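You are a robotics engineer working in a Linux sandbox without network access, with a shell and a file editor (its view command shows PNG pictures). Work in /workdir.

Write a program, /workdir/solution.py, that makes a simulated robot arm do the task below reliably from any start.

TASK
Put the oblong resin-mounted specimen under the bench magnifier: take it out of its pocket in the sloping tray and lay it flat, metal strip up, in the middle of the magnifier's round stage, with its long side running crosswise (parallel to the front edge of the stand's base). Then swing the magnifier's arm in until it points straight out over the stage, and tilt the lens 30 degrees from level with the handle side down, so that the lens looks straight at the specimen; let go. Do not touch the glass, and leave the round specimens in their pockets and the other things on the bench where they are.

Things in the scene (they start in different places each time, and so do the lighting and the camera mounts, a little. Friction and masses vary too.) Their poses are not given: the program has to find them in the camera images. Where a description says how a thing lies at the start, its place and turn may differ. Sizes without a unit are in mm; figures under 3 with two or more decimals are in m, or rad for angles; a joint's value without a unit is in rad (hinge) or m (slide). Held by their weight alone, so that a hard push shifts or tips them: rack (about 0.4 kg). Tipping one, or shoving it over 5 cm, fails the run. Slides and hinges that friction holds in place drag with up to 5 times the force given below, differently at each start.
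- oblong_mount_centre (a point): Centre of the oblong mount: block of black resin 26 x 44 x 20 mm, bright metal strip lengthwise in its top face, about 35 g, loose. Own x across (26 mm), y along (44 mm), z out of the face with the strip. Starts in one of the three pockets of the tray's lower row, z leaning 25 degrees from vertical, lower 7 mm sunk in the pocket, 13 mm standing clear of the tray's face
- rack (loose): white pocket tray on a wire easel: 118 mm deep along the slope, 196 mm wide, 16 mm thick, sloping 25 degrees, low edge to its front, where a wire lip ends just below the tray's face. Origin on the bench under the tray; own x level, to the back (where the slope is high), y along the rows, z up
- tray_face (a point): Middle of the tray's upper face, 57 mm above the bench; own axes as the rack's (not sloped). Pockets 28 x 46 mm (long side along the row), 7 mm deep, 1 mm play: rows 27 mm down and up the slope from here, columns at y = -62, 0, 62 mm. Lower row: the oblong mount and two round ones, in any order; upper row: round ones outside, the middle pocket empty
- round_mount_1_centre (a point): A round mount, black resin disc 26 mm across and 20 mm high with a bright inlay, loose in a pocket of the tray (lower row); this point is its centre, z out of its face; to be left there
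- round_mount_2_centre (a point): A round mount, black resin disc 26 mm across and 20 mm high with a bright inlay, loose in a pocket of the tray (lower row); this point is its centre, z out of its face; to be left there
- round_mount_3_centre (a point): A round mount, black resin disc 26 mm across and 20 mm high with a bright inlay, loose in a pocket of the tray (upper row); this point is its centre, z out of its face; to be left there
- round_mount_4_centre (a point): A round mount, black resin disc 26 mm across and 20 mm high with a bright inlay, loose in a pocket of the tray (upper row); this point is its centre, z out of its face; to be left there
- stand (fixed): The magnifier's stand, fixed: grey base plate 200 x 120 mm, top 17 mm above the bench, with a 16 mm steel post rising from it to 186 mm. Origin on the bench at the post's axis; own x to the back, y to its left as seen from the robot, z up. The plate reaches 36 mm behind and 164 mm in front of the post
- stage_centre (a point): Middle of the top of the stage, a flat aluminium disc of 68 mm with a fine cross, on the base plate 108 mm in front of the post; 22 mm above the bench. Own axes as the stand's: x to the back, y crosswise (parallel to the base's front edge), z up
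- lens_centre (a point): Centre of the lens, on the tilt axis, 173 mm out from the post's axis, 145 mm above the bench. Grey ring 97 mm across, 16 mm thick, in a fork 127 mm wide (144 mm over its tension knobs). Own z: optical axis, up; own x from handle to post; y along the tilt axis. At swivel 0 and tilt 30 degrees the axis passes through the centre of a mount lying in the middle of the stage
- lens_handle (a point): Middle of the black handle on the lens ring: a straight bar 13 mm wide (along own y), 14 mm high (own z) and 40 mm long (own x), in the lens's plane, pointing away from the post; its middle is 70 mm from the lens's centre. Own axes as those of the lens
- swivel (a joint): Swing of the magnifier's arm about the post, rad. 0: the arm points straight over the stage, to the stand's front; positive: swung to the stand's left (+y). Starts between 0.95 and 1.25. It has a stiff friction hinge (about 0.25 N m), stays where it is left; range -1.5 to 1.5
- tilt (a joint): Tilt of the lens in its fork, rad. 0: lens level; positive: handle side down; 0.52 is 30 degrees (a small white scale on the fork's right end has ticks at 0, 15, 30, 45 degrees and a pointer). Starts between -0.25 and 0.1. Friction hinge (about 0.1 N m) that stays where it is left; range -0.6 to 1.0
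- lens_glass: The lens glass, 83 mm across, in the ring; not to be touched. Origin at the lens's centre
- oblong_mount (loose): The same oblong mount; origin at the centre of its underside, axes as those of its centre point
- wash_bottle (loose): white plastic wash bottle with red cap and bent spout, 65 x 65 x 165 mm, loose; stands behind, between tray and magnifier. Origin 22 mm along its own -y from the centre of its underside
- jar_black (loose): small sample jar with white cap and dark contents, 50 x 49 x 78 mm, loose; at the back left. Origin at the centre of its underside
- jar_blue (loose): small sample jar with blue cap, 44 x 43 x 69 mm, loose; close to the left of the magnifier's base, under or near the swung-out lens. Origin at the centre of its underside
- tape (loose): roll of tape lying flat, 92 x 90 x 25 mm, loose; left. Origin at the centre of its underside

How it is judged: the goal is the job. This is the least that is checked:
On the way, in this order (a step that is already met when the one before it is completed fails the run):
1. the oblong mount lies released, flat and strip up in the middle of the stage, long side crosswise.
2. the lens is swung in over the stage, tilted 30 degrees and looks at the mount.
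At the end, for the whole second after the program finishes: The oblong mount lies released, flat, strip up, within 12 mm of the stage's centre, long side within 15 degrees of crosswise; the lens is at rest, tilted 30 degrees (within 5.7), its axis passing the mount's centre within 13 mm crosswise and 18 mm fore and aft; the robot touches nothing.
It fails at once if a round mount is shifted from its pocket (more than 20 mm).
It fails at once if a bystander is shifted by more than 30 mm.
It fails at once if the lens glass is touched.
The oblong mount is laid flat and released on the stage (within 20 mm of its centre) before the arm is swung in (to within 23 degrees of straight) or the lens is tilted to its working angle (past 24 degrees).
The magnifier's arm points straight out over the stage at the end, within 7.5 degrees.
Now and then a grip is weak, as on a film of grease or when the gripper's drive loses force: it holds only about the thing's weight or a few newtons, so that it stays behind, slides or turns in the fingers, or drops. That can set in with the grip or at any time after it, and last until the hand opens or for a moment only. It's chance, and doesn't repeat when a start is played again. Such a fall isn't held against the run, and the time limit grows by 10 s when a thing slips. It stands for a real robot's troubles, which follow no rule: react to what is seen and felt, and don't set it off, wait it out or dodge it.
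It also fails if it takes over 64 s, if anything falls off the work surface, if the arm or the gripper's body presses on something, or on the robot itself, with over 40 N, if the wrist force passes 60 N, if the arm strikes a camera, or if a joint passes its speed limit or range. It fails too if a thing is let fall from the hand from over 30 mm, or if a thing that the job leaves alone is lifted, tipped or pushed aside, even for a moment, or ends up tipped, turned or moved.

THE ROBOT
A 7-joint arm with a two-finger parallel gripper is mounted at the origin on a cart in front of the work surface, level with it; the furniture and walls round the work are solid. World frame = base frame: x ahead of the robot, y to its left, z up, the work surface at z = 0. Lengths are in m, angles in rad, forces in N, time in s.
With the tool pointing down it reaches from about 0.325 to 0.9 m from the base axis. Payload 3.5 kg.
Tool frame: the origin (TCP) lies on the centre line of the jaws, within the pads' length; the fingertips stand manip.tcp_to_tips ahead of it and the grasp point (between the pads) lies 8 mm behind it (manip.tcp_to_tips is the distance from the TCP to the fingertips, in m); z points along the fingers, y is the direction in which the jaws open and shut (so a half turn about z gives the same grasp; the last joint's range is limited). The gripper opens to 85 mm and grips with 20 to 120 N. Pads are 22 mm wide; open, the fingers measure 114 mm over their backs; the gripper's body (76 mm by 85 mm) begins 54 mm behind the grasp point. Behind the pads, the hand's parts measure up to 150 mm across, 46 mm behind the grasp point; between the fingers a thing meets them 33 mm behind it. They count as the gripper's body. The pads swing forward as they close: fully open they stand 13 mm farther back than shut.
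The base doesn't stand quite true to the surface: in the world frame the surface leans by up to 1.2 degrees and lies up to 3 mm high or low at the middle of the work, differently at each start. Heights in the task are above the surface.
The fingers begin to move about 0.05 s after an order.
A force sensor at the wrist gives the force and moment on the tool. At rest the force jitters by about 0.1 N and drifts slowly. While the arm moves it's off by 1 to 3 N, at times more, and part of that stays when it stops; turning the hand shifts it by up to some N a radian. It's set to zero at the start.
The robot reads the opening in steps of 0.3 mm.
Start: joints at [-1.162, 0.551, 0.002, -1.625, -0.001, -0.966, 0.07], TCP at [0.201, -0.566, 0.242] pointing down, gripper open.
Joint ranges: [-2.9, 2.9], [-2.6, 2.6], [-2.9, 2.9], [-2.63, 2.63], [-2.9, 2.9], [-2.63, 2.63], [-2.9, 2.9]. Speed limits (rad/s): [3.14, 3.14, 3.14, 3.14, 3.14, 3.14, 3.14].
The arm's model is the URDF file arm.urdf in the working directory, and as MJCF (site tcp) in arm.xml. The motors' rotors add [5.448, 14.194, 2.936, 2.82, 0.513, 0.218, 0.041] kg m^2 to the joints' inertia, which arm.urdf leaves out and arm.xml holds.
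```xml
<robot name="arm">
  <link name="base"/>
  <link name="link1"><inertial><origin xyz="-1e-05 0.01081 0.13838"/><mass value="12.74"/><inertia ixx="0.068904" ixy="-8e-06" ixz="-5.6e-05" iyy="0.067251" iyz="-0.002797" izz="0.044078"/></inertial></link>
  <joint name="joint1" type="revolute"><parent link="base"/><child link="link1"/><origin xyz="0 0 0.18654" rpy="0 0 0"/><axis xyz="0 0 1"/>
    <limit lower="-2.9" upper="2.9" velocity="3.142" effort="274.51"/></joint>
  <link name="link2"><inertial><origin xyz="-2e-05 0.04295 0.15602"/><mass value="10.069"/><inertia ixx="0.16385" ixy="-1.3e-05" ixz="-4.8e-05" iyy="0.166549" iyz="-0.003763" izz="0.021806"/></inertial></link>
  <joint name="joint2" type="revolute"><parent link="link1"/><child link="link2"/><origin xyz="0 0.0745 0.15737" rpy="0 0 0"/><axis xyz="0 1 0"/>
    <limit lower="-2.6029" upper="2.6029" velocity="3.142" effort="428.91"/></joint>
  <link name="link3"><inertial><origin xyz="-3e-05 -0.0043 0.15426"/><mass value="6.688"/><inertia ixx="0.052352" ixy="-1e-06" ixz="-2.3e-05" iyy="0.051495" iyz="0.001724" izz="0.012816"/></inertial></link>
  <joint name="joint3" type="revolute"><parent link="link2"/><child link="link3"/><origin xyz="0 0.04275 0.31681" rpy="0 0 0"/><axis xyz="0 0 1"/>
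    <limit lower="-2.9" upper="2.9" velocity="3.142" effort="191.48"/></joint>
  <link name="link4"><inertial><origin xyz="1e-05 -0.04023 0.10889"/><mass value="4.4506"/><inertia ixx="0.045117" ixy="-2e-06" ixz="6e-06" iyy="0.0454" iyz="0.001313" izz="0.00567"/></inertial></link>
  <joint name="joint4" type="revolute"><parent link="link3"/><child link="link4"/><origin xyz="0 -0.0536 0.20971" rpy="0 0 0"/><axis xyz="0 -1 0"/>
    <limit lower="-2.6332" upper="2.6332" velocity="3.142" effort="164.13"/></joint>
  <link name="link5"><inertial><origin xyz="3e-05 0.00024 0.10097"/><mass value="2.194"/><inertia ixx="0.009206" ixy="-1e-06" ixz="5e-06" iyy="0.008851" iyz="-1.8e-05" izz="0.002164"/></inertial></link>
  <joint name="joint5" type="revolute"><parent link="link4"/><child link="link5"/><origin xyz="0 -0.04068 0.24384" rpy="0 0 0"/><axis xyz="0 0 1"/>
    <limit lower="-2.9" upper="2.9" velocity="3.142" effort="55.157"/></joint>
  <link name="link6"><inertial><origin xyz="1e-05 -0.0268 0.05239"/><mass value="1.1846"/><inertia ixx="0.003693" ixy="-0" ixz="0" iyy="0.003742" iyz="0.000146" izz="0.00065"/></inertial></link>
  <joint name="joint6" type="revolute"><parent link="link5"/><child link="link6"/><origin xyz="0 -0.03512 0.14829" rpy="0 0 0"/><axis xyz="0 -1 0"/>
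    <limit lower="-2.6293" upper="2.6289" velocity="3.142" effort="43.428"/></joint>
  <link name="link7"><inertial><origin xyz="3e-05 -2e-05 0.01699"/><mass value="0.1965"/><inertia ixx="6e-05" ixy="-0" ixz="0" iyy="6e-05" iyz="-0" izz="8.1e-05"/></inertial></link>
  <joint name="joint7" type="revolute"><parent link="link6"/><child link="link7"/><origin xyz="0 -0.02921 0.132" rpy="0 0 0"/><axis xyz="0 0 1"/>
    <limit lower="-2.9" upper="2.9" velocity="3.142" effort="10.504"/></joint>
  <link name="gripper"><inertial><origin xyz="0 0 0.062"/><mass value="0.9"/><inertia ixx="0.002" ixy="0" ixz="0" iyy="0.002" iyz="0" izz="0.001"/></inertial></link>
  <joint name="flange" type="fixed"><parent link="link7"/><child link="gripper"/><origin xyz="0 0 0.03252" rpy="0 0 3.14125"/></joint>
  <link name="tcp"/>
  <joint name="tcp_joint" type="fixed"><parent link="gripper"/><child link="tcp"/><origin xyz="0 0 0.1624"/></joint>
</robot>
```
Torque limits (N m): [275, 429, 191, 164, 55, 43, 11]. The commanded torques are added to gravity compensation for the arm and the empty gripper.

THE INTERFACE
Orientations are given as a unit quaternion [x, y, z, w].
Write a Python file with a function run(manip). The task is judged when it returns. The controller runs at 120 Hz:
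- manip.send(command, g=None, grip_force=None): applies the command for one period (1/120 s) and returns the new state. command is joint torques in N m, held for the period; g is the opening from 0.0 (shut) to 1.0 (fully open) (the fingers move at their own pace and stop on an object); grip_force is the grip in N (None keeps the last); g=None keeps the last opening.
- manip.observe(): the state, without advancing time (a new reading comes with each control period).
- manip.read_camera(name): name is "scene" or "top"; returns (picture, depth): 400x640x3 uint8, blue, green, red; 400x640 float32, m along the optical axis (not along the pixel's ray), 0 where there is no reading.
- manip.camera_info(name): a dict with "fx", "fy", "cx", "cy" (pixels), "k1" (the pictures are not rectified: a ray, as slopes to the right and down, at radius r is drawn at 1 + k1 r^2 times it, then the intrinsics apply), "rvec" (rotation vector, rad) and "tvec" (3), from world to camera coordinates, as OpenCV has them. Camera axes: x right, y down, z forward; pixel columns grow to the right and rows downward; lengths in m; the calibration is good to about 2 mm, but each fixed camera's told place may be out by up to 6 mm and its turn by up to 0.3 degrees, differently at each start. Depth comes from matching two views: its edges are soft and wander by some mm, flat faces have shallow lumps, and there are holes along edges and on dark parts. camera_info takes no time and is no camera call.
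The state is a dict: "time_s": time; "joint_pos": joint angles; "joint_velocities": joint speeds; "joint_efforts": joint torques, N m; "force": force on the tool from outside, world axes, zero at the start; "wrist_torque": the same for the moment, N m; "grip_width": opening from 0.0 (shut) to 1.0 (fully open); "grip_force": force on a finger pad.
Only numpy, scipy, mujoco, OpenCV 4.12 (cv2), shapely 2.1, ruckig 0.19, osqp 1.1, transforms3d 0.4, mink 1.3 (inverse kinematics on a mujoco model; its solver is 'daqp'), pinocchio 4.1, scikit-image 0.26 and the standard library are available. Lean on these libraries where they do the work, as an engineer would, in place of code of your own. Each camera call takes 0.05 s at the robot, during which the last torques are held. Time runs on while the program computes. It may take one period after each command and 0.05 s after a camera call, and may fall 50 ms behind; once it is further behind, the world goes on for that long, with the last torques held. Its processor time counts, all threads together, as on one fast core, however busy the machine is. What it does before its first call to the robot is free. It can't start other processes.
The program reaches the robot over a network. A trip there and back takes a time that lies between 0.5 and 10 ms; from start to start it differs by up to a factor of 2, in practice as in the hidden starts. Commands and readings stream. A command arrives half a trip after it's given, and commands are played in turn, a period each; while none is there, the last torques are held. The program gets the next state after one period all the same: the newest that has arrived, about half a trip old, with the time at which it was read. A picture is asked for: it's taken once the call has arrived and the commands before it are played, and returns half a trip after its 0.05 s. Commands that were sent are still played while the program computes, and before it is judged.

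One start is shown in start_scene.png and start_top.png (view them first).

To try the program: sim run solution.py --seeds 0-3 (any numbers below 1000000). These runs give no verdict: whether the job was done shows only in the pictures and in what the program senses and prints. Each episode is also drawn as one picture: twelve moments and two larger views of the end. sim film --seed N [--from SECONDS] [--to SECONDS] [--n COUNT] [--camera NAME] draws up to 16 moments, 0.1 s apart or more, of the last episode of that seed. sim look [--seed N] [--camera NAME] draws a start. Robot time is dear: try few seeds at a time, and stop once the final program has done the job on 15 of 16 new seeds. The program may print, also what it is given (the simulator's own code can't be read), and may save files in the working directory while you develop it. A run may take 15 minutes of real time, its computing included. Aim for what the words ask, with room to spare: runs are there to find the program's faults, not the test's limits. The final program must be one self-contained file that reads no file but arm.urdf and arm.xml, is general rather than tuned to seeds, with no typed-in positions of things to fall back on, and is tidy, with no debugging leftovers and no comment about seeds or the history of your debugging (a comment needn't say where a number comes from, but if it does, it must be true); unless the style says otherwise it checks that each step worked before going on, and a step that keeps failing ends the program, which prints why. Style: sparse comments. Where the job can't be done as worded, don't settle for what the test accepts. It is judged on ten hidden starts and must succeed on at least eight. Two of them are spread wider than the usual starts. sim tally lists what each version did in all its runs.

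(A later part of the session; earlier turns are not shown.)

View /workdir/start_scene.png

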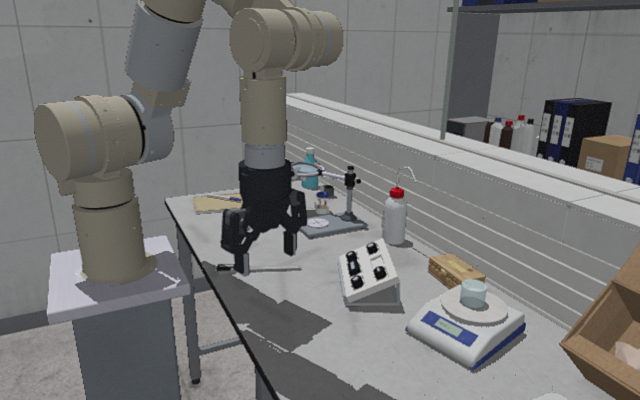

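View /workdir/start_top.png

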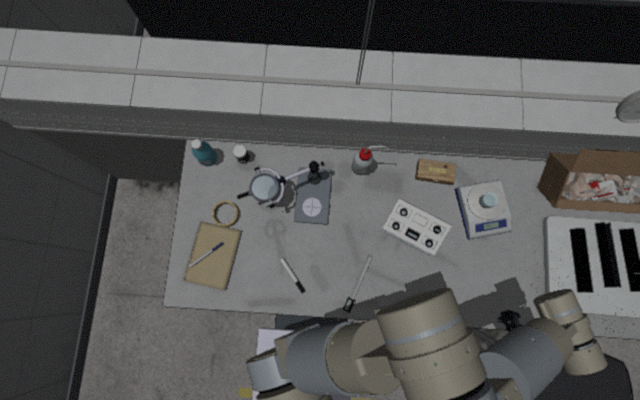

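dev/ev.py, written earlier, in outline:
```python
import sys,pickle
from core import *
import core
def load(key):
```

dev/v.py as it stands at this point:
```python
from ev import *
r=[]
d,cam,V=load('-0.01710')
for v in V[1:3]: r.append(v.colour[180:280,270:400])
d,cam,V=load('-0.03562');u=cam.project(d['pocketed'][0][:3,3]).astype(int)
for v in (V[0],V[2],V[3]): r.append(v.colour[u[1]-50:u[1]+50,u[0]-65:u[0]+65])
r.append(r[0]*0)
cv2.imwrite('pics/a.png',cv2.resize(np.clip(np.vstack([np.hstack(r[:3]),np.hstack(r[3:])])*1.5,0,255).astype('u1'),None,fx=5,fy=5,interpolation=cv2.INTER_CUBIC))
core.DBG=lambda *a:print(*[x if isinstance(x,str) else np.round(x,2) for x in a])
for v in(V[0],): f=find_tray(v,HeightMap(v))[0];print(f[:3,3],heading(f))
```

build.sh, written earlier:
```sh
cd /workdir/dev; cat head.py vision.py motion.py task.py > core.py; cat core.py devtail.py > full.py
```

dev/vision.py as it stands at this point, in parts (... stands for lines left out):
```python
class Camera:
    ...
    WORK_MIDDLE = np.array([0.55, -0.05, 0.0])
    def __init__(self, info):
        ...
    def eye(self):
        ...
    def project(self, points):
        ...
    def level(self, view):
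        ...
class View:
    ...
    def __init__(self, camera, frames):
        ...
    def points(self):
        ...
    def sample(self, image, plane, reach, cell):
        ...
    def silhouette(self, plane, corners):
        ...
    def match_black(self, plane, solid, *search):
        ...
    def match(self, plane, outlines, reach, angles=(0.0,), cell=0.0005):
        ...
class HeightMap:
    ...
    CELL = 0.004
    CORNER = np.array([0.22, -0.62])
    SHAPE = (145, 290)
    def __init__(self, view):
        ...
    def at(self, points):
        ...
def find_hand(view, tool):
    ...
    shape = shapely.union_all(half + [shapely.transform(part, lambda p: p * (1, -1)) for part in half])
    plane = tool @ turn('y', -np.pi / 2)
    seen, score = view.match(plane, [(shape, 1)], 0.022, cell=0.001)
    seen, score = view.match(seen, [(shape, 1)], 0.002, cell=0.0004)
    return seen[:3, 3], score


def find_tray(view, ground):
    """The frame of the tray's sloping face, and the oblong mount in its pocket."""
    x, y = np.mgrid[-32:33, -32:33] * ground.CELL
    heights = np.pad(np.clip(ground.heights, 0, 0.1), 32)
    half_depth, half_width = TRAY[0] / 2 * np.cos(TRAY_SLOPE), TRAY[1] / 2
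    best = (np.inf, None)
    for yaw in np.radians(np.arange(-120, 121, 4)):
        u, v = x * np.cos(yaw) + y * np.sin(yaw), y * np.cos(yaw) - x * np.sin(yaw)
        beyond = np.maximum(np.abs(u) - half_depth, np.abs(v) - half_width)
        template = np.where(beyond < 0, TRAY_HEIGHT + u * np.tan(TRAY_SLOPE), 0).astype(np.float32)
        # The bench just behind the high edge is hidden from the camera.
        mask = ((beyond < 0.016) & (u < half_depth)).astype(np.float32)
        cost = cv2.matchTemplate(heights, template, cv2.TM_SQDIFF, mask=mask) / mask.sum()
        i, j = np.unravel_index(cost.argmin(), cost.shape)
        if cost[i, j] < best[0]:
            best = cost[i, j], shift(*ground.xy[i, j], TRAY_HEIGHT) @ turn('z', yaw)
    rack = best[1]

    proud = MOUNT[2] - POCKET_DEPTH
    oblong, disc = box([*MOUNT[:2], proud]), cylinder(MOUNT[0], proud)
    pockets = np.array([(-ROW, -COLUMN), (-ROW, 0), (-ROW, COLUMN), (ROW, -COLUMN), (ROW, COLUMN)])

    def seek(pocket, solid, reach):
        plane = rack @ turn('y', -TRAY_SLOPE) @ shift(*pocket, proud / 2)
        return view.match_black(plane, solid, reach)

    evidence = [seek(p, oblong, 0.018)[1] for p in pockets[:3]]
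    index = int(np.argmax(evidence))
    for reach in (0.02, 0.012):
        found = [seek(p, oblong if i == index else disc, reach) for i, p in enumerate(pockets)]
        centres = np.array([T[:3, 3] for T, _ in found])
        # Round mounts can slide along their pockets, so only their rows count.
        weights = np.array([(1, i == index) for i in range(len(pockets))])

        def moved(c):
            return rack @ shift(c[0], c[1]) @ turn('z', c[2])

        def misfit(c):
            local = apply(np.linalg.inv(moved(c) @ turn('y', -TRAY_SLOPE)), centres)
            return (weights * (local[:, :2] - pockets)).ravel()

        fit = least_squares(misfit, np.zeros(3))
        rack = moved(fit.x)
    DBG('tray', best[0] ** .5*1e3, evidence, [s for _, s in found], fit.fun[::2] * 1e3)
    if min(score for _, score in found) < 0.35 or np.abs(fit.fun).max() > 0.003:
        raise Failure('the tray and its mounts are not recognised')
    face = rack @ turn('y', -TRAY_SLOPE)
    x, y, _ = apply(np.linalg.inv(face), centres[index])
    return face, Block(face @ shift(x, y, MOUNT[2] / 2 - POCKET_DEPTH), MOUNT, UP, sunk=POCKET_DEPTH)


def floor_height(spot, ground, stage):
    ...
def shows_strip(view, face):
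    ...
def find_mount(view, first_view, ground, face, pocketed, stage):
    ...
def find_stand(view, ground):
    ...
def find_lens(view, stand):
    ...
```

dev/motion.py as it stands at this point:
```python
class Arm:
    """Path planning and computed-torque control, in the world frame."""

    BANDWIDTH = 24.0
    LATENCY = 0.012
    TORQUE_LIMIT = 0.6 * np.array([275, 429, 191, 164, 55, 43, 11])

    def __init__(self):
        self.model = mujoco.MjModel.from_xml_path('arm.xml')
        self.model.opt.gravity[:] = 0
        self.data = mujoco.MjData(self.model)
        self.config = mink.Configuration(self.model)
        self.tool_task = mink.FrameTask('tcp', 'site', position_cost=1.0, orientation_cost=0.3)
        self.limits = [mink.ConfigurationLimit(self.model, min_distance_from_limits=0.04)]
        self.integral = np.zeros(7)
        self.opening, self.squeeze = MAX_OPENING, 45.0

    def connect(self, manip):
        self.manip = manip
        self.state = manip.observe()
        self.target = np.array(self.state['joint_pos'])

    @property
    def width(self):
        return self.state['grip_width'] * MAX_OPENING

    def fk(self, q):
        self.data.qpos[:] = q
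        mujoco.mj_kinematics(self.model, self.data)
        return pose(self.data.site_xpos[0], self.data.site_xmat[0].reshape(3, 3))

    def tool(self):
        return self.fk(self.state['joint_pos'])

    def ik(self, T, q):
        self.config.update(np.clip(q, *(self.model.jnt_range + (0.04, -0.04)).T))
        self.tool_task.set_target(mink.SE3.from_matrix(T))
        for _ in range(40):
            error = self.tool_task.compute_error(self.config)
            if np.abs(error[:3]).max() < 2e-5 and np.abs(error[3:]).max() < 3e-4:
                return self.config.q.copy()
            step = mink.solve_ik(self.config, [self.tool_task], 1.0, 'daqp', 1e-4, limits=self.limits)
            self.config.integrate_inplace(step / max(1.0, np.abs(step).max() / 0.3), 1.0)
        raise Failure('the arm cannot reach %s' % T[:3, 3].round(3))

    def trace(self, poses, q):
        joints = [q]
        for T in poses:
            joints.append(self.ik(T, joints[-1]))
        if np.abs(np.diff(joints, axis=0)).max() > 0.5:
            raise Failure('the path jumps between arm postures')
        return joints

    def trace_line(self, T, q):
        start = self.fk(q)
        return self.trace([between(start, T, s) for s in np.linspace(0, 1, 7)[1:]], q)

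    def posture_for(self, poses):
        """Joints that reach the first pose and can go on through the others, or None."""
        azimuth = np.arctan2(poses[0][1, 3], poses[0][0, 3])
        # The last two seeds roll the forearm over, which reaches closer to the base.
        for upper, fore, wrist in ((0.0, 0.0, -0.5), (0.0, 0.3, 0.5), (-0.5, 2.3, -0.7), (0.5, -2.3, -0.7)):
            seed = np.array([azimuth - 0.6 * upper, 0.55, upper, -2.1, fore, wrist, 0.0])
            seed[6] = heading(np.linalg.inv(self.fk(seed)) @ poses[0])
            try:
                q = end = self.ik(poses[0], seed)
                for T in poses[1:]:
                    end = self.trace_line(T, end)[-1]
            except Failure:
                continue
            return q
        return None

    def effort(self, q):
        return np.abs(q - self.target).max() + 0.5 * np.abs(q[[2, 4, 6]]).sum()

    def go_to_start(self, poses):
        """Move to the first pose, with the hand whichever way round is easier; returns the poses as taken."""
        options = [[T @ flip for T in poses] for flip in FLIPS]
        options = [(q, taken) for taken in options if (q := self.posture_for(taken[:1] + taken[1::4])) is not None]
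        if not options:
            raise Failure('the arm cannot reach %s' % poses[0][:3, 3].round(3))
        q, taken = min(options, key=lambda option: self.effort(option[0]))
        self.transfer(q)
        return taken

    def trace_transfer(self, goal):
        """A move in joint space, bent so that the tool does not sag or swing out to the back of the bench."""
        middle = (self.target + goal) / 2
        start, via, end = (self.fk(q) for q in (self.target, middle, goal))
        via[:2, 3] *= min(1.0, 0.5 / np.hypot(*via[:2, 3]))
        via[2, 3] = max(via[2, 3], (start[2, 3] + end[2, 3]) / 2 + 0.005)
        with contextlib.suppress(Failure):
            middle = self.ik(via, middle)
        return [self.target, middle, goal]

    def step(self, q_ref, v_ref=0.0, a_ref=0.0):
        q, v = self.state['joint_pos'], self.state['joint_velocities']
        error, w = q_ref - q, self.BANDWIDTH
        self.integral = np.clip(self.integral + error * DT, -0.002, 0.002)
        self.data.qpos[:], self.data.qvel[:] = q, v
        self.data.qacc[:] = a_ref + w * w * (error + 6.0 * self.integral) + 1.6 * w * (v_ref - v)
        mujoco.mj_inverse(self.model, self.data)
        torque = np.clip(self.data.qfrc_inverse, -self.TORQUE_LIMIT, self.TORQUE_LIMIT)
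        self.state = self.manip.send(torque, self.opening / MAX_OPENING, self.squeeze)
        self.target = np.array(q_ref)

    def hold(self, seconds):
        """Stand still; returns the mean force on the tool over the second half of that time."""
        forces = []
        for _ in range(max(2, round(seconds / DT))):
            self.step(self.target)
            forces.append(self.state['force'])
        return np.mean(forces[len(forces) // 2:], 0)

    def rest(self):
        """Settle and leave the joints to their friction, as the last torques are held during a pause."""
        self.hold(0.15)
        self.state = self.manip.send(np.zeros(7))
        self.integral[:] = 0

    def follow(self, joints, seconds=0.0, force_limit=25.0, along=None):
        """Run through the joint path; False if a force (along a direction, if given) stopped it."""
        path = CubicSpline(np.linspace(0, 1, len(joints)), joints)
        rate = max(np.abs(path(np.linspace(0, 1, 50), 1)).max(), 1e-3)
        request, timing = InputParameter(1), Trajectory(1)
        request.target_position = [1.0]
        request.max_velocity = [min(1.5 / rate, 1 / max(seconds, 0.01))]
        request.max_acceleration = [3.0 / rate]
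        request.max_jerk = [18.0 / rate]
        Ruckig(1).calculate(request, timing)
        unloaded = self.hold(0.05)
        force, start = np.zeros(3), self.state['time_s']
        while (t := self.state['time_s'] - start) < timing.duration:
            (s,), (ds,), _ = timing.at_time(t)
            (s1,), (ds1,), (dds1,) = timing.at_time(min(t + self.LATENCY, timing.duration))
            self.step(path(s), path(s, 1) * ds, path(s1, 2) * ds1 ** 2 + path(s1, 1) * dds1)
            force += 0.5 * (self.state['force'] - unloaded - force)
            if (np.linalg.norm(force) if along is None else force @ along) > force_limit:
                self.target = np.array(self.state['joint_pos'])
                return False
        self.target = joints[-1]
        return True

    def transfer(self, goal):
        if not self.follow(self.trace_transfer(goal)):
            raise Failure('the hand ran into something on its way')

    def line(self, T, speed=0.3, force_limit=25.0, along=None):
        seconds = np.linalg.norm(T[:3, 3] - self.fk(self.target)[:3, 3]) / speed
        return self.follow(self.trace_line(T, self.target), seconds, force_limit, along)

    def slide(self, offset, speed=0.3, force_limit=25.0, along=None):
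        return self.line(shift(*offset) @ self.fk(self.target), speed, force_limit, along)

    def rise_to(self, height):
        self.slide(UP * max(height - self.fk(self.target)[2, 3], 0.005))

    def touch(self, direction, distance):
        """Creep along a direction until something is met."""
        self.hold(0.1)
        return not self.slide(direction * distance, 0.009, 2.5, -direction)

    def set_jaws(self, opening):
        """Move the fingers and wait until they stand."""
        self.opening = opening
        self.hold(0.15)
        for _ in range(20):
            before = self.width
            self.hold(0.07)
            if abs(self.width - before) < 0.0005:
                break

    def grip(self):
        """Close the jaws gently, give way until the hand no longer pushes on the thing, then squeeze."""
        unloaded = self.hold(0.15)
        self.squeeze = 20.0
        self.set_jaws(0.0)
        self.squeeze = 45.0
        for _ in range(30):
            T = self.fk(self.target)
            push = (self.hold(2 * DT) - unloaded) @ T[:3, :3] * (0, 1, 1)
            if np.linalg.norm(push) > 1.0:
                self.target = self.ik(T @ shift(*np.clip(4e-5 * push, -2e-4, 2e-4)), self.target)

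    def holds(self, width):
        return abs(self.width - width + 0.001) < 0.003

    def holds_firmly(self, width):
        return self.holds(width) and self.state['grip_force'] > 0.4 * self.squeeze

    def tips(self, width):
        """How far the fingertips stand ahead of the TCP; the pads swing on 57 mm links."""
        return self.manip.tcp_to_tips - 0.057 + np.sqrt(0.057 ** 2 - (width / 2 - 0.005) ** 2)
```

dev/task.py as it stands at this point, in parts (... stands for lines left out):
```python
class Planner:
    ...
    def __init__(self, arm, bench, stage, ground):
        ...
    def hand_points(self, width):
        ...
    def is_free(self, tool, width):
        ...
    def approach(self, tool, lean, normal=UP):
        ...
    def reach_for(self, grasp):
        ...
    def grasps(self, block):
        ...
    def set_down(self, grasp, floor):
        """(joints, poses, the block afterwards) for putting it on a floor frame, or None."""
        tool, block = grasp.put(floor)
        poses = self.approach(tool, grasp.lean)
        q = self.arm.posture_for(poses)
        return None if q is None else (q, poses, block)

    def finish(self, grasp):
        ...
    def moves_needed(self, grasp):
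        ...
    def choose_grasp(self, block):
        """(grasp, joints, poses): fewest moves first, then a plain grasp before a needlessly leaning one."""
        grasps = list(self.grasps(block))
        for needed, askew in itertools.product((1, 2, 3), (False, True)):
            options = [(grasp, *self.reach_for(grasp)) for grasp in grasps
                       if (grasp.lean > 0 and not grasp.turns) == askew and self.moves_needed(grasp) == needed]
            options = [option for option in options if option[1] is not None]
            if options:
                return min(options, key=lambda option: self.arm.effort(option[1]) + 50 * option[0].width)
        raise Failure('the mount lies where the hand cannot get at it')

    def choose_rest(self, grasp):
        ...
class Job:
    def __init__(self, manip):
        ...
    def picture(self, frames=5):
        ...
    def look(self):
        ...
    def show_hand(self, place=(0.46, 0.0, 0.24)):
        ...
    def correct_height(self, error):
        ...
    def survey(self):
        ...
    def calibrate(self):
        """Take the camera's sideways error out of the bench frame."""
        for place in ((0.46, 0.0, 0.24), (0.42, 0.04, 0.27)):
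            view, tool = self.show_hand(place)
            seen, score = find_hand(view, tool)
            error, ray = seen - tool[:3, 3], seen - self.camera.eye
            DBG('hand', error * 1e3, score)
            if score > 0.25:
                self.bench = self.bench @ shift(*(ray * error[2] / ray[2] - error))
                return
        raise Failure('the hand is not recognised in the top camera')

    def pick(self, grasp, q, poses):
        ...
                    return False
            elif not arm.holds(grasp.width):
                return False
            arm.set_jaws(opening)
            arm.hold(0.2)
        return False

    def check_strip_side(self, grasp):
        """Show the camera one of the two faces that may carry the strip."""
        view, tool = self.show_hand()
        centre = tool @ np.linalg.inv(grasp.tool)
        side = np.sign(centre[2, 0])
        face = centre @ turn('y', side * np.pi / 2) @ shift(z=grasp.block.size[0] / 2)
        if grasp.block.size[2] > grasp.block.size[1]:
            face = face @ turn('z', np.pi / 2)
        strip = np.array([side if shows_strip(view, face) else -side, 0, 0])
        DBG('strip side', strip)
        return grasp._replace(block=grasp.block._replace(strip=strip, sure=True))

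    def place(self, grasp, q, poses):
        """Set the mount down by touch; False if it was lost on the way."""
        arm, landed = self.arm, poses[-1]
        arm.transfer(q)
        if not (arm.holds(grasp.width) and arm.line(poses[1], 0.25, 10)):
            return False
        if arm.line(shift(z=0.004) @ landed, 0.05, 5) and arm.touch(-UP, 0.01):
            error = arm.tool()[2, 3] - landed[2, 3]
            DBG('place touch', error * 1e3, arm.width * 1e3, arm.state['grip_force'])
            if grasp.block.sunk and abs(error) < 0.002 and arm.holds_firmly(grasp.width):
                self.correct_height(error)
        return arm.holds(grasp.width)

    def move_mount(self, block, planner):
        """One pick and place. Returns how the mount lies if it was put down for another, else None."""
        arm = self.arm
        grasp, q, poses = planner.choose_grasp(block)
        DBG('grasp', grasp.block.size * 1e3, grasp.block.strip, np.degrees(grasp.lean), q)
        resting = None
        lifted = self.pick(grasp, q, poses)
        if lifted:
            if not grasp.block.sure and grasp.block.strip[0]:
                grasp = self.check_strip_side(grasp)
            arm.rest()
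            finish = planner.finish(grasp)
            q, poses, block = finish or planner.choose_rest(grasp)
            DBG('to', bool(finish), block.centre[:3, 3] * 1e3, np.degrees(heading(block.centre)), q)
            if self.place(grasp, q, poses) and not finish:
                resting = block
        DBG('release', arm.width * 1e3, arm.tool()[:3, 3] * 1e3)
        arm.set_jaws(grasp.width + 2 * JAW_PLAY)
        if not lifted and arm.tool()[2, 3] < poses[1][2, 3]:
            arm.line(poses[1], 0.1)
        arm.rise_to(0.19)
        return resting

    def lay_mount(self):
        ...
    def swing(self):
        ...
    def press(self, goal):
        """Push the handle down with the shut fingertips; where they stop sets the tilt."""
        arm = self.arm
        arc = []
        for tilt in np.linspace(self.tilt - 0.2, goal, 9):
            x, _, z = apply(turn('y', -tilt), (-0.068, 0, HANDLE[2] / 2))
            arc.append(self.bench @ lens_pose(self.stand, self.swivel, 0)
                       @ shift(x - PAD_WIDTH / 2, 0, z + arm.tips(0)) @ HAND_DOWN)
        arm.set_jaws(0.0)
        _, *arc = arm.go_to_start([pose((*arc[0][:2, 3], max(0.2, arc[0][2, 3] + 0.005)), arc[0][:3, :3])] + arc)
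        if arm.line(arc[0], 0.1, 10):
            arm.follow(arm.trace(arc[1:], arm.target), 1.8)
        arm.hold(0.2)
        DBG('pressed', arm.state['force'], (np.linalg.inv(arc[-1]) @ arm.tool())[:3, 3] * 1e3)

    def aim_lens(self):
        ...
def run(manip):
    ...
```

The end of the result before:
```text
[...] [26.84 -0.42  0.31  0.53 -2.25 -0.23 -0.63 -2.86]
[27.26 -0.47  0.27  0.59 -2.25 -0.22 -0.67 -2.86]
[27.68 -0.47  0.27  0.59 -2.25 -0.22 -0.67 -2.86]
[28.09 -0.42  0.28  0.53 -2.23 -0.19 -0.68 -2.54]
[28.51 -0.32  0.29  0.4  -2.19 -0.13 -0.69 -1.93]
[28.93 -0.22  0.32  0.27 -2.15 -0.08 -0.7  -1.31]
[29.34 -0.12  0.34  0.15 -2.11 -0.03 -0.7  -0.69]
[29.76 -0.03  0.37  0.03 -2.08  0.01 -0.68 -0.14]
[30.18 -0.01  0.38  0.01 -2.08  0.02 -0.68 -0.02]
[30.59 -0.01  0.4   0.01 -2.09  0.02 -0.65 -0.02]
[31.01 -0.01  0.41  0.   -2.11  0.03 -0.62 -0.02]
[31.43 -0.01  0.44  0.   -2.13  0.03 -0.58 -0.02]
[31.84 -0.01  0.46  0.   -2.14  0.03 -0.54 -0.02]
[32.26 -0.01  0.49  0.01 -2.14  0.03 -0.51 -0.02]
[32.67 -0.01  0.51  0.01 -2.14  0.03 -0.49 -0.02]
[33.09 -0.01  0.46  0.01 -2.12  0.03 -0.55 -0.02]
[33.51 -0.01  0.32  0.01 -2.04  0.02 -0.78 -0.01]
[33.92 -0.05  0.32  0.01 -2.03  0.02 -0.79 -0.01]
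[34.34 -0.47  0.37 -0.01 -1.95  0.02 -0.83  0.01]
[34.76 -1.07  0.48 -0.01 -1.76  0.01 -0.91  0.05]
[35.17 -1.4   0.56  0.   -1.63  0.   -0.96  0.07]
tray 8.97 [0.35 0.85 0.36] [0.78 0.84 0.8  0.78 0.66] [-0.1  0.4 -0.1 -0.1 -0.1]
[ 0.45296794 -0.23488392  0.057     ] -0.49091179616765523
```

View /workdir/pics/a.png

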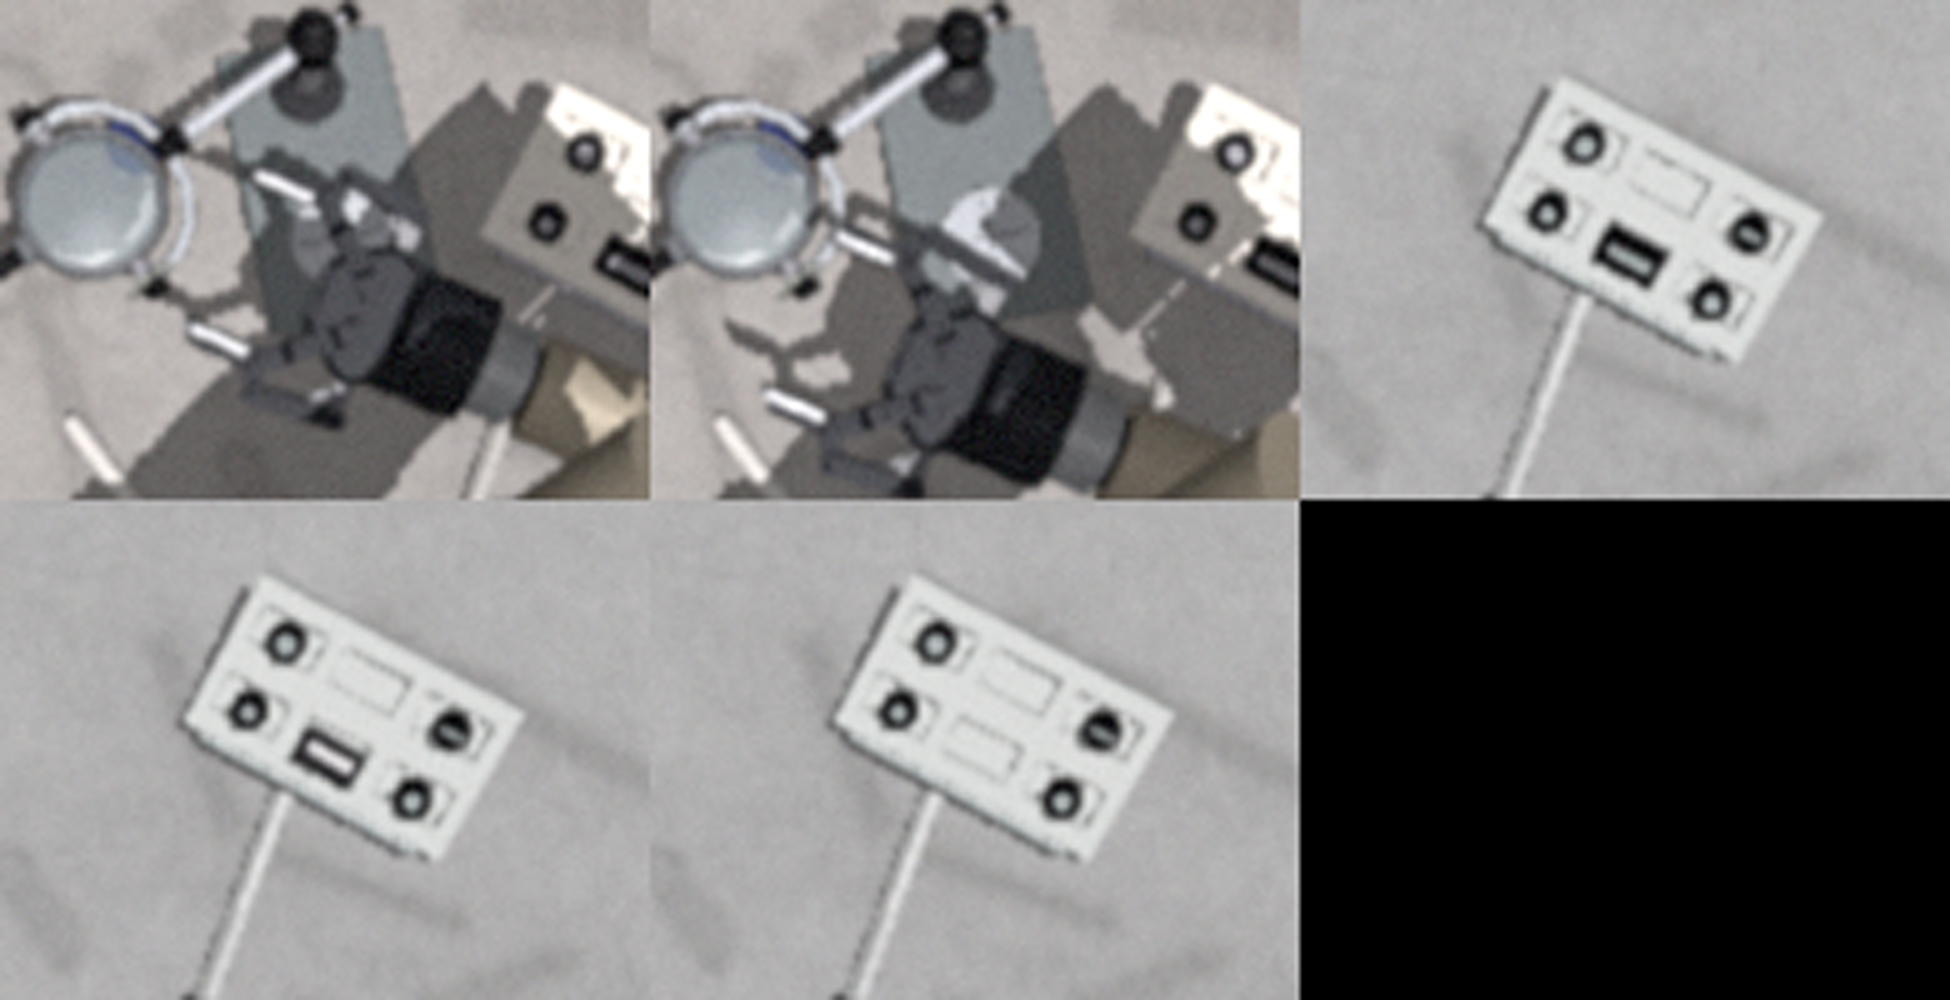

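```bash
cd /workdir; cat > dev/v.py <<'E'
from ev import *
import glob,shutil
a=Arm()
linkage = shapely.LineString([(-0.102, 0.0615), (-0.0535, 0.069), (-0.046, 0.052), (-0.0715, 0.0265)])
def both(half): return shapely.union_all(half + [shapely.transform(part, lambda p: p * (1, -1)) for part in half])
dark=both([linkage.buffer(0.005, 2), shapely.box(-0.045, 0.0505, -0.008, 0.0565),shapely.Polygon([(-0.0625, 0), (-0.0625, 0.018), (-0.0725, 0.031), (-0.095, 0.041), (-0.112, 0.036), (-0.112, 0)])])
dark2=both([linkage.buffer(0.005, 2), shapely.box(-0.045, 0.0505, -0.008, 0.0565),shapely.Polygon([(-0.0625, 0), (-0.0625, 0.018), (-0.0725, 0.031), (-0.095, 0.041), (-0.112, 0.036), (-0.112, 0)])])
pads=both([shapely.box(-.040,.044,-.003,.0505)]);coup=shapely.box(-.158,-.036,-.114,.036)
acc=[];n=0
for f in sorted(glob.glob('old/r*.pkl')): shutil.copy(f,'data/')
for f in sorted(glob.glob('data/r*.pkl')):
  d,cam,V=load(f[6:-4]);cam2=Camera(d['info']['top']);B=cam2.level(View(cam2,[(V[0].colour,np.nan_to_num(V[0].depth))]));L=d['log']
  for k in(1,2):
    if k==2 and '01710' not in f: continue
    t=d['views'][k][0];T=np.linalg.inv(B)@a.fk(L[np.searchsorted(L[:,0],t)-1,1:8]);pl=T@turn('y',-np.pi/2);o=[]
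    for sh in([(dark,1)],[(pads,-1)],[(coup,1)],[(dark,1),(pads,-1),(coup,1)]):
        p,s=V[k].match(pl,sh,.022,cell=.001);p,s=V[k].match(p,sh,.002,cell=.0004);e=(np.linalg.inv(pl)@p)[:2,3]*1e3
        if not o: e0=e;acc.append(V[k].sample(V[k].shade,p,.2,.0005))
        o.append('%5.1f %5.1f (%.2f)'%(*(e-(e0 if o else 0)),s))
    print(f[5:14],' | '.join(o))
m=np.mean(acc,0)[::-1][340:800,200:600];m=((m-m.min())/np.ptp(m)*255).astype('u1');m=cv2.cvtColor(m,8);m[::20,::3]=(0,0,255);m[::3,::20]=(0,0,255);cv2.imwrite('pics/a.png',cv2.resize(m,None,fx=2,fy=2))
E
python dev/v.py
```

View /workdir/pics/a.png

```text
r-0.00238   3.0  -2.0 (0.35) |  -1.6   0.0 (0.52) |  -7.0   0.4 (0.36) |   0.0   0.0 (0.36)
r-0.00448   0.0   0.4 (0.39) |  -2.8  -0.4 (0.37) |  -1.6   0.2 (0.43) |  -0.2   0.0 (0.39)
r-0.00694   0.4   5.6 (0.46) |  -1.4   0.0 (0.39) |  -7.4   0.4 (0.38) |  -0.4  -0.0 (0.41)
r-0.00731   3.0  -4.0 (0.57) |  -1.6   0.0 (0.38) |  -1.4   0.6 (0.36) |  -0.4   0.0 (0.49)
r-0.00744   1.0  -2.6 (0.53) |  -1.4  -0.4 (0.45) |  -6.4  -0.4 (0.43) |   0.0  -0.4 (0.48)
r-0.01486  -3.0  -2.6 (0.35) |  -2.8  -0.4 (0.48) |  -3.4  -0.0 (0.42) |  -1.0   0.0 (0.37)
r-0.01681   4.4   5.4 (0.50) |  -2.0  -0.0 (0.43) |  -7.4   0.2 (0.43) |  -0.8  -0.0 (0.47)
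r-0.01710   7.2   4.4 (0.24) |  -3.4   0.0 (0.62) |  -0.2  -0.8 (0.44) |  -0.8  -0.0 (0.33)
r-0.01710   5.4   4.0 (0.29) |  -3.0   0.4 (0.64) |   2.2  -0.0 (0.43) |  -0.8   0.4 (0.35)
r-0.02906  -4.4   5.0 (0.62) |   1.0   0.0 (0.28) |  -9.0  -0.6 (0.48) |  -0.2  -0.4 (0.52)
r-0.03562   3.0   2.0 (0.43) |  -2.0   0.0 (0.42) |  -4.0   0.6 (0.39) |  -0.4  -0.0 (0.42)
r-0.03625  -5.6   1.6 (0.48) |  -1.4   0.0 (0.36) |  -2.0   0.0 (0.45) |  -0.4   0.0 (0.45)
r-0.03851   0.6  -1.0 (0.43) |  -2.6  -0.0 (0.45) |  -8.6  -0.0 (0.41) |  -0.2   0.0 (0.42)
r-0.04462   2.6   1.0 (0.36) |  -1.6   0.0 (0.39) |  -8.0   0.0 (0.34) |  -0.2   0.0 (0.35)
r-0.04890   4.4  -5.0 (0.53) |  -1.8  -0.4 (0.43) |  -2.0   0.0 (0.47) |  -0.4   0.0 (0.50)
r-0.06418  -2.0  -0.6 (0.44) |  -0.6  -0.4 (0.42) |  -7.0  -0.4 (0.38) |   0.0  -0.4 (0.41)
r0.01029.  -1.0   5.0 (0.50) |  -1.2   0.0 (0.39) |  -2.6   0.6 (0.43) |  -0.4   0.0 (0.46)
r0.02189.  -2.4  -0.6 (0.43) |  -1.6   0.0 (0.43) |  -7.0   0.6 (0.46) |  -0.2   0.0 (0.43)
r0.02576.   1.0   1.0 (0.34) |  -2.0  -0.4 (0.48) |  -6.6  -0.0 (0.29) |   0.0   0.0 (0.34)
```

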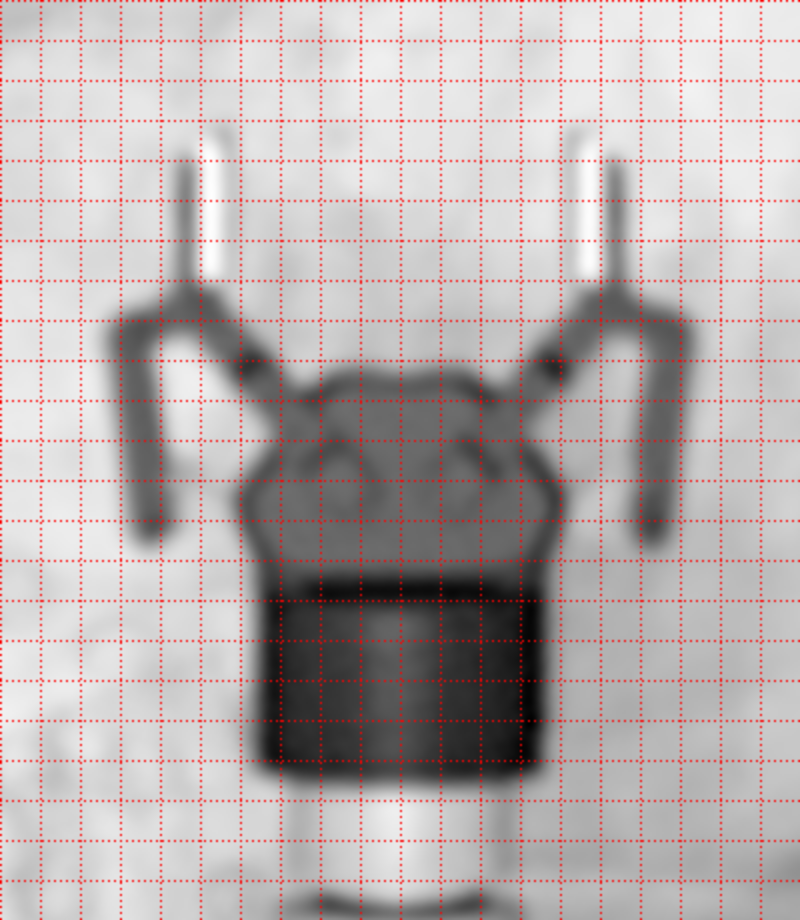

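```bash
cd /workdir; sed -i 's/shapely.box(-.040,.044,-.003,.0505)/shapely.box(-.0415,.044,-.0045,.0505)/; s/shapely.box(-.158,-.036,-.114,.036)/shapely.box(-.165,-.036,-.115,.036)/' dev/v.py; python dev/v.py | cut -c1-100
python - <<'E'
s=open('dev/vision.py').read()
i=s.index("    linkage = ");j=s.index("def find_tray")
s=s[:i]+'''    def mirrored(*parts):
        return shapely.union_all([shapely.transform(part, lambda p: p * (1, side)) for part in parts for side in (1, -1)])

    # The hand's profile in the tool's (z, y).
    frame = mirrored(
        shapely.LineString([(-0.102, 0.0615), (-0.0535, 0.069), (-0.046, 0.052), (-0.0715, 0.0265)]).buffer(0.005, 2),
        shapely.box(-0.045, 0.0505, -0.008, 0.0565),
        shapely.Polygon([(-0.0625, 0), (-0.0625, 0.018), (-0.0725, 0.031), (-0.095, 0.041), (-0.112, 0.036), (-0.112, 0)]))
    pads = mirrored(shapely.box(-0.0415, 0.044, -0.0045, 0.0505))
    coupling = shapely.box(-0.165, -0.036, -0.115, 0.036)
    seen = tool @ turn('y', -np.pi / 2)
    for reach, cell in ((0.022, 0.001), (0.002, 0.0004)):
        seen, score = view.match(seen, [(frame, 1), (pads, -1), (coupling, 1)], reach, cell=cell)
    return seen[:3, 3], score


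'''+s[j:]
open('dev/vision.py','w').write(s)

s=open('dev/motion.py').read()
s=s.replace('''"""Joints that reach the first pose and can go on through the others, or None."""''','''"""Joints at the first and the last of the poses, if the arm can pass through them all, else None."""''')
s=s.replace("            return q\n        return None","            return np.array([q, end])\n        return None")
s=s.replace("""    def effort(self, q):
        return np.abs(q - self.target).max() + 0.5 * np.abs(q[[2, 4, 6]]).sum()""","""    def effort(self, postures):
        return np.abs(postures[0] - self.target).max() + 0.5 * np.abs(postures[:, [2, 4, 6]]).sum()""")
s=s.replace("""        options = [(q, taken) for taken in options if (q := self.posture_for(taken[:1] + taken[1::4])) is not None]
""","""        options = [(self.posture_for(taken[:1] + taken[1::4]), taken) for taken in options]
        options = [option for option in options if option[0] is not None]
""").replace("""        q, taken = min(options, key=lambda option: self.effort(option[0]))
        self.transfer(q)""","""        postures, taken = min(options, key=lambda option: self.effort(option[0]))
        self.transfer(postures[0])""")
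open('dev/motion.py','w').write(s)

s=open('dev/task.py').read()
s=s.replace("score > 0.25","score > 0.22")
s=s.replace("""        q = self.arm.posture_for(poses)
        return None if q is None else (q, poses, block)""","""        postures = self.arm.posture_for(poses)
        return None if postures is None else (postures, poses, block)""").replace("(joints, poses, the block","(postures, poses, the block").replace("(grasp, joints, poses)","(grasp, postures, poses)")
i=s.index("    def pick(");j=s.index("    def check_strip_side")
s=s[:i]+'''    def feel_for_tray(self, grasp, landed, normal):
        """Touch the tray's face with the fingertips. Returns the grasp pose at the true height, or None."""
        arm = self.arm
        if not (arm.line(shift(*0.004 * normal) @ landed, 0.04, 5) and arm.touch(-normal, 0.014)):
            return None
        tip_gap = TIP_GAP + arm.tips(grasp.width) - arm.tips(grasp.width + 2 * JAW_PLAY)
        error = ((arm.tool() - landed)[:3, 3] @ normal + tip_gap) / normal[2]
        DBG('tray touch', error * 1e3)
        self.correct_height(error)
        self.height_known = True
        landed = shift(z=error) @ landed
        arm.line(landed, 0.02)
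        return landed

    def pick(self, grasp, q, poses):
        """Lift the mount to travelling height. Returns the grasp as made, or None if the mount stayed behind."""
        arm, opening = self.arm, grasp.width + 2 * JAW_PLAY
        _, clear, landed = poses
        normal = unit((clear - landed)[:3, 3])
        arm.opening = opening
        arm.transfer(q)
        if not arm.line(clear, force_limit=10):
            return None
        if not self.height_known:
            landed = self.feel_for_tray(grasp, landed, normal)
            if landed is None:
                return None
        elif not arm.line(landed, 0.03, 5):
            arm.slide(0.003 * normal, 0.02)
            if (arm.tool() - landed)[:3, 3] @ normal > 0.008:
                return None
        for _ in range(3):
            arm.grip()
            gripped = arm.tool()
            DBG('grip', arm.width * 1e3, arm.state['grip_force'], (np.linalg.inv(landed) @ gripped)[:3, 3] * 1e3)
            if arm.holds_firmly(grasp.width):
                arm.slide(0.022 * normal, 0.07)
                if arm.holds_firmly(grasp.width):
                    arm.rise_to(0.19 if grasp.lean else 0.125)
                    deeper = (np.linalg.inv(landed) @ gripped)[2, 3]
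                    return grasp._replace(tool=grasp.tool @ shift(z=deeper)) if arm.holds(grasp.width) else None
                DBG('weak', arm.width * 1e3, arm.state['grip_force'])
                # The grip has gone weak: put the mount back while that is still a short way.
                if not (arm.holds(grasp.width) and arm.line(gripped, 0.02, 4)):
                    return None
            elif not arm.holds(grasp.width):
                return None
            print('The grip is weak; taking hold again.')
            arm.set_jaws(opening)
            arm.hold(0.2)
        return None

'''+s[j:]
s=s.replace("abs(error) < 0.002 and","abs(error) < 0.004 and").replace("shift(z=0.004) @ landed, 0.05, 5) and arm.touch(-UP, 0.01)","shift(z=0.006) @ landed, 0.05, 5) and arm.touch(-UP, 0.012)")
s=s.replace("""        grasp, q, poses = planner.choose_grasp(block)""","""        grasp, (q, _), poses = planner.choose_grasp(block)""").replace("q, poses, block = finish or","(q, _), poses, block = finish or")
s=s.replace("""        if lifted:
""","""        if lifted:
            grasp = lifted
""")
s=s.replace("np.linspace(self.tilt - 0.2, goal, 9)","np.linspace(self.tilt - 0.2, goal + PRESS_ALLOWANCE, 9)")
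open('dev/task.py','w').write(s)
E
sed -i 's/^TILT_TOLERANCE.*/&\nPRESS_ALLOWANCE = np.radians(1)  # the lens ends a little short of the tilt it is pressed to/' dev/head.py
sh dev/build.sh; sim run dev/full.py --seeds 12,14,17,18 > log1.txt; grep -vE "ridge|cands| mount \[| to True|release|drawn|printed|Mount laid|Lens at| tray [0-9]| stand " log1.txt; K=$(grep key log1.txt | awk '{print $2}'); python dev/ev.py $K
```

```text
r-0.00238   3.0  -2.0 (0.35) |  -0.4   0.0 (0.52) |   0.4   0.4 (0.48) |   0.0   0.0 (0.40)
r-0.00448   0.0   0.4 (0.39) |  -1.0  -0.4 (0.37) |   0.4   0.2 (0.65) |   0.0   0.0 (0.44)
r-0.00694   0.4   5.6 (0.46) |  -0.2   0.0 (0.39) |  -0.0   0.4 (0.46) |   0.0   0.0 (0.45)
r-0.00731   3.0  -4.0 (0.57) |   0.0   0.0 (0.38) |  -0.4   0.6 (0.51) |   0.0   0.0 (0.53)
r-0.00744   1.0  -2.6 (0.53) |   0.0  -0.4 (0.45) |   1.4  -0.8 (0.58) |   0.6   0.0 (0.52)
r-0.01486  -3.0  -2.6 (0.35) |  -1.0  -0.4 (0.48) |  -1.0   0.0 (0.62) |  -0.6   0.0 (0.42)
r-0.01681   4.4   5.4 (0.50) |  -1.2  -0.0 (0.43) |   0.0   0.2 (0.62) |   0.0   0.0 (0.51)
r-0.01710   7.2   4.4 (0.24) |  -2.2  -0.0 (0.62) |  -1.2  -0.8 (0.62) |  -1.2  -0.4 (0.37)
r-0.01710   5.4   4.0 (0.29) |  -1.8   0.4 (0.64) |   0.0   0.0 (0.62) |  -0.4   0.4 (0.40)
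r-0.02906  -4.4   5.0 (0.62) |   2.6   0.0 (0.28) |   0.0  -0.4 (0.56) |   0.0   0.0 (0.56)
r-0.03562   3.0   2.0 (0.43) |  -0.4  -0.0 (0.42) |   1.0   0.6 (0.58) |   0.4   0.0 (0.46)
r-0.03625  -5.6   1.6 (0.48) |   0.0   0.0 (0.36) |   0.6   0.0 (0.60) |   0.2   0.0 (0.49)
r-0.03851   0.6  -1.0 (0.43) |  -1.4  -0.0 (0.45) |  -0.2   0.0 (0.63) |  -0.2   0.0 (0.47)
r-0.04462   2.6   1.0 (0.36) |   0.0   0.0 (0.39) |  -0.2   0.0 (0.47) |   0.0   0.0 (0.38)
r-0.04890   4.4  -5.0 (0.53) |  -0.4  -0.4 (0.43) |   1.0  -0.4 (0.64) |   0.2   0.0 (0.53)
r-0.06418  -2.0  -0.6 (0.44) |   1.0  -0.4 (0.42) |   0.6  -0.4 (0.47) |   0.4  -0.4 (0.44)
r0.01029.  -1.0   5.0 (0.50) |   0.4  -0.0 (0.39) |   0.4   0.6 (0.62) |   0.4  -0.0 (0.51)
r0.02189.  -2.4  -0.6 (0.43) |   0.0   0.0 (0.43) |   0.4   0.2 (0.67) |   0.0   0.0 (0.48)
r0.02576.   1.0   1.0 (0.34) |  -0.4  -0.4 (0.48) |   1.0   0.0 (0.41) |   0.4   0.0 (0.38)
seed 12: ran (37.66 s, 0.5 s of it while the program computed)
  peaks (forces smoothed over 0.04 s; joint_speed as a share of its limit): {'wrist_N': 14.49, 'joint_speed': 0.47}
    1.5 lens 0.99 [3.56, -3.36] 0.0 0.3
    4.0 hand [-0.47, 3.92, -0.0] 0.46
    4.0 grasp [44.0, 26.0, 20.0] [0.0, 0.0, 1.0] 0.0 [-0.26, 0.41, -0.12, -2.38, 0.09, 0.1, -1.53]
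    9.4 tray touch 1.8
    10.7 grip 25.8 1.25 [-0.14, 0.53, -0.51]
    The grip is weak; taking hold again.
    12.1 grip 24.52 45.56 [0.01, 1.45, -1.43]
    17.2 place touch -1.04 24.52 46.46
    20.5 laid [1.36, -1.04, 10.0] -1.41
    25.4 handle 11.78 52.41 [0.01, -0.44, -0.02]
    28.0 swung 11.78 52.74 [12.7, 1.19, 4.77] [1.67, -1.35, 0.02]
    33.0 pressed [-0.67, 0.17, 0.9] [-0.28, -0.07, 0.09]
    36.0 lens 0.0 [29.89, 1.58] 0.0 0.29
    key -0.03562
seed 14: ran (35.6 s, 0.48 s of it while the program computed)
  peaks (forces smoothed over 0.04 s; joint_speed as a share of its limit): {'wrist_N': 9.45, 'joint_speed': 0.48}
    1.5 lens 1.13 [-3.42, -1.6] 0.5 0.19
    3.9 hand [-1.25, 7.1, -0.08] 0.37
    3.9 grasp [44.0, 26.0, 20.0] [0.0, 0.0, 1.0] 0.0 [-0.35, 0.47, -0.09, -2.23, 0.05, -0.0, 1.6]
    9.4 tray touch 0.09
    10.7 grip 24.52 46.19 [0.03, 0.01, -0.45]
    15.4 place touch 0.3 24.52 46.85
    18.5 laid [-0.27, -0.42, 10.0] 2.26
    23.2 handle 11.78 51.64 [-0.07, 0.14, -0.05]
    26.2 swung 11.78 51.39 [5.61, 4.23, -3.62] [0.99, 0.1, 0.0]
    31.2 pressed [-1.99, -1.29, 1.68] [-0.4, -0.09, 0.1]
    33.9 lens 0.0 [28.67, -1.29] -3.0 0.28
    key -0.01710
seed 17: ran (35.75 s, 0.56 s of it while the program computed)
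  peaks (forces smoothed over 0.04 s; joint_speed as a share of its limit): {'wrist_N': 10.15, 'joint_speed': 0.47}
    1.5 lens 1.19 [-9.38, -2.28] 2.0 0.3
    4.0 hand [-4.92, 2.61, -0.7] 0.45
    4.0 grasp [44.0, 26.0, 20.0] [0.0, 0.0, 1.0] 0.0 [-0.54, 0.4, 0.17, -2.26, 0.15, -0.05, 1.28]
    9.2 tray touch 0.5
    10.5 grip 24.52 46.42 [-0.08, 0.01, -0.83]
    15.5 place touch 0.21 24.52 47.93
    18.7 laid [-0.44, -0.19, 10.0] 0.23
    23.4 handle 11.78 51.49 [0.06, -0.32, -0.08]
    26.4 swung 11.78 51.51 [9.06, 2.57, -1.3] [1.12, -0.36, 0.04]
    31.3 pressed [-0.61, 0.44, 0.88] [-0.01, -0.32, 0.07]
    34.0 lens 0.01 [28.17, -2.77] 0.5 0.25
    key -0.00694
seed 18: ran (34.97 s, 0.37 s of it while the program computed)
  peaks (forces smoothed over 0.04 s; joint_speed as a share of its limit): {'wrist_N': 12.96, 'joint_speed': 0.48}
    1.5 lens 1.11 [-5.72, 1.33] -2.5 0.26
    3.9 hand [2.9, 5.25, 0.61] 0.47
    3.9 grasp [44.0, 26.0, 20.0] [0.0, 0.0, 1.0] 0.0 [-1.05, 0.56, 0.38, -1.89, 0.24, -0.39, 0.68]
    8.2 tray touch 3.43
    9.5 grip 24.52 46.79 [-0.09, -0.16, -0.51]
    14.7 place touch -1.43 24.52 48.37
    17.9 laid [0.83, 0.79, 10.0] -0.26
    22.6 handle 11.78 52.07 [-0.0, -1.01, -0.14]
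    25.5 swung 11.78 53.0 [-8.59, 2.57, 6.8] [-1.18, 0.41, -0.03]
    30.5 pressed [-0.75, -0.45, 0.28] [-0.16, 0.03, 0.04]
    33.3 lens -0.0 [32.34, -3.73] -1.0 0.27
    key -0.03887
4 run
-0.03562 scene tilt 31.0 0.28 top [ 0.2 29.9]
-0.01710 scene tilt 29.25 0.64 top [ 0.2 28.7]
-0.00694 scene tilt 30.75 0.75 top [ 0.3 28.2]
-0.03887 scene tilt 30.0 0.65 top [-0.2 32.3]
```

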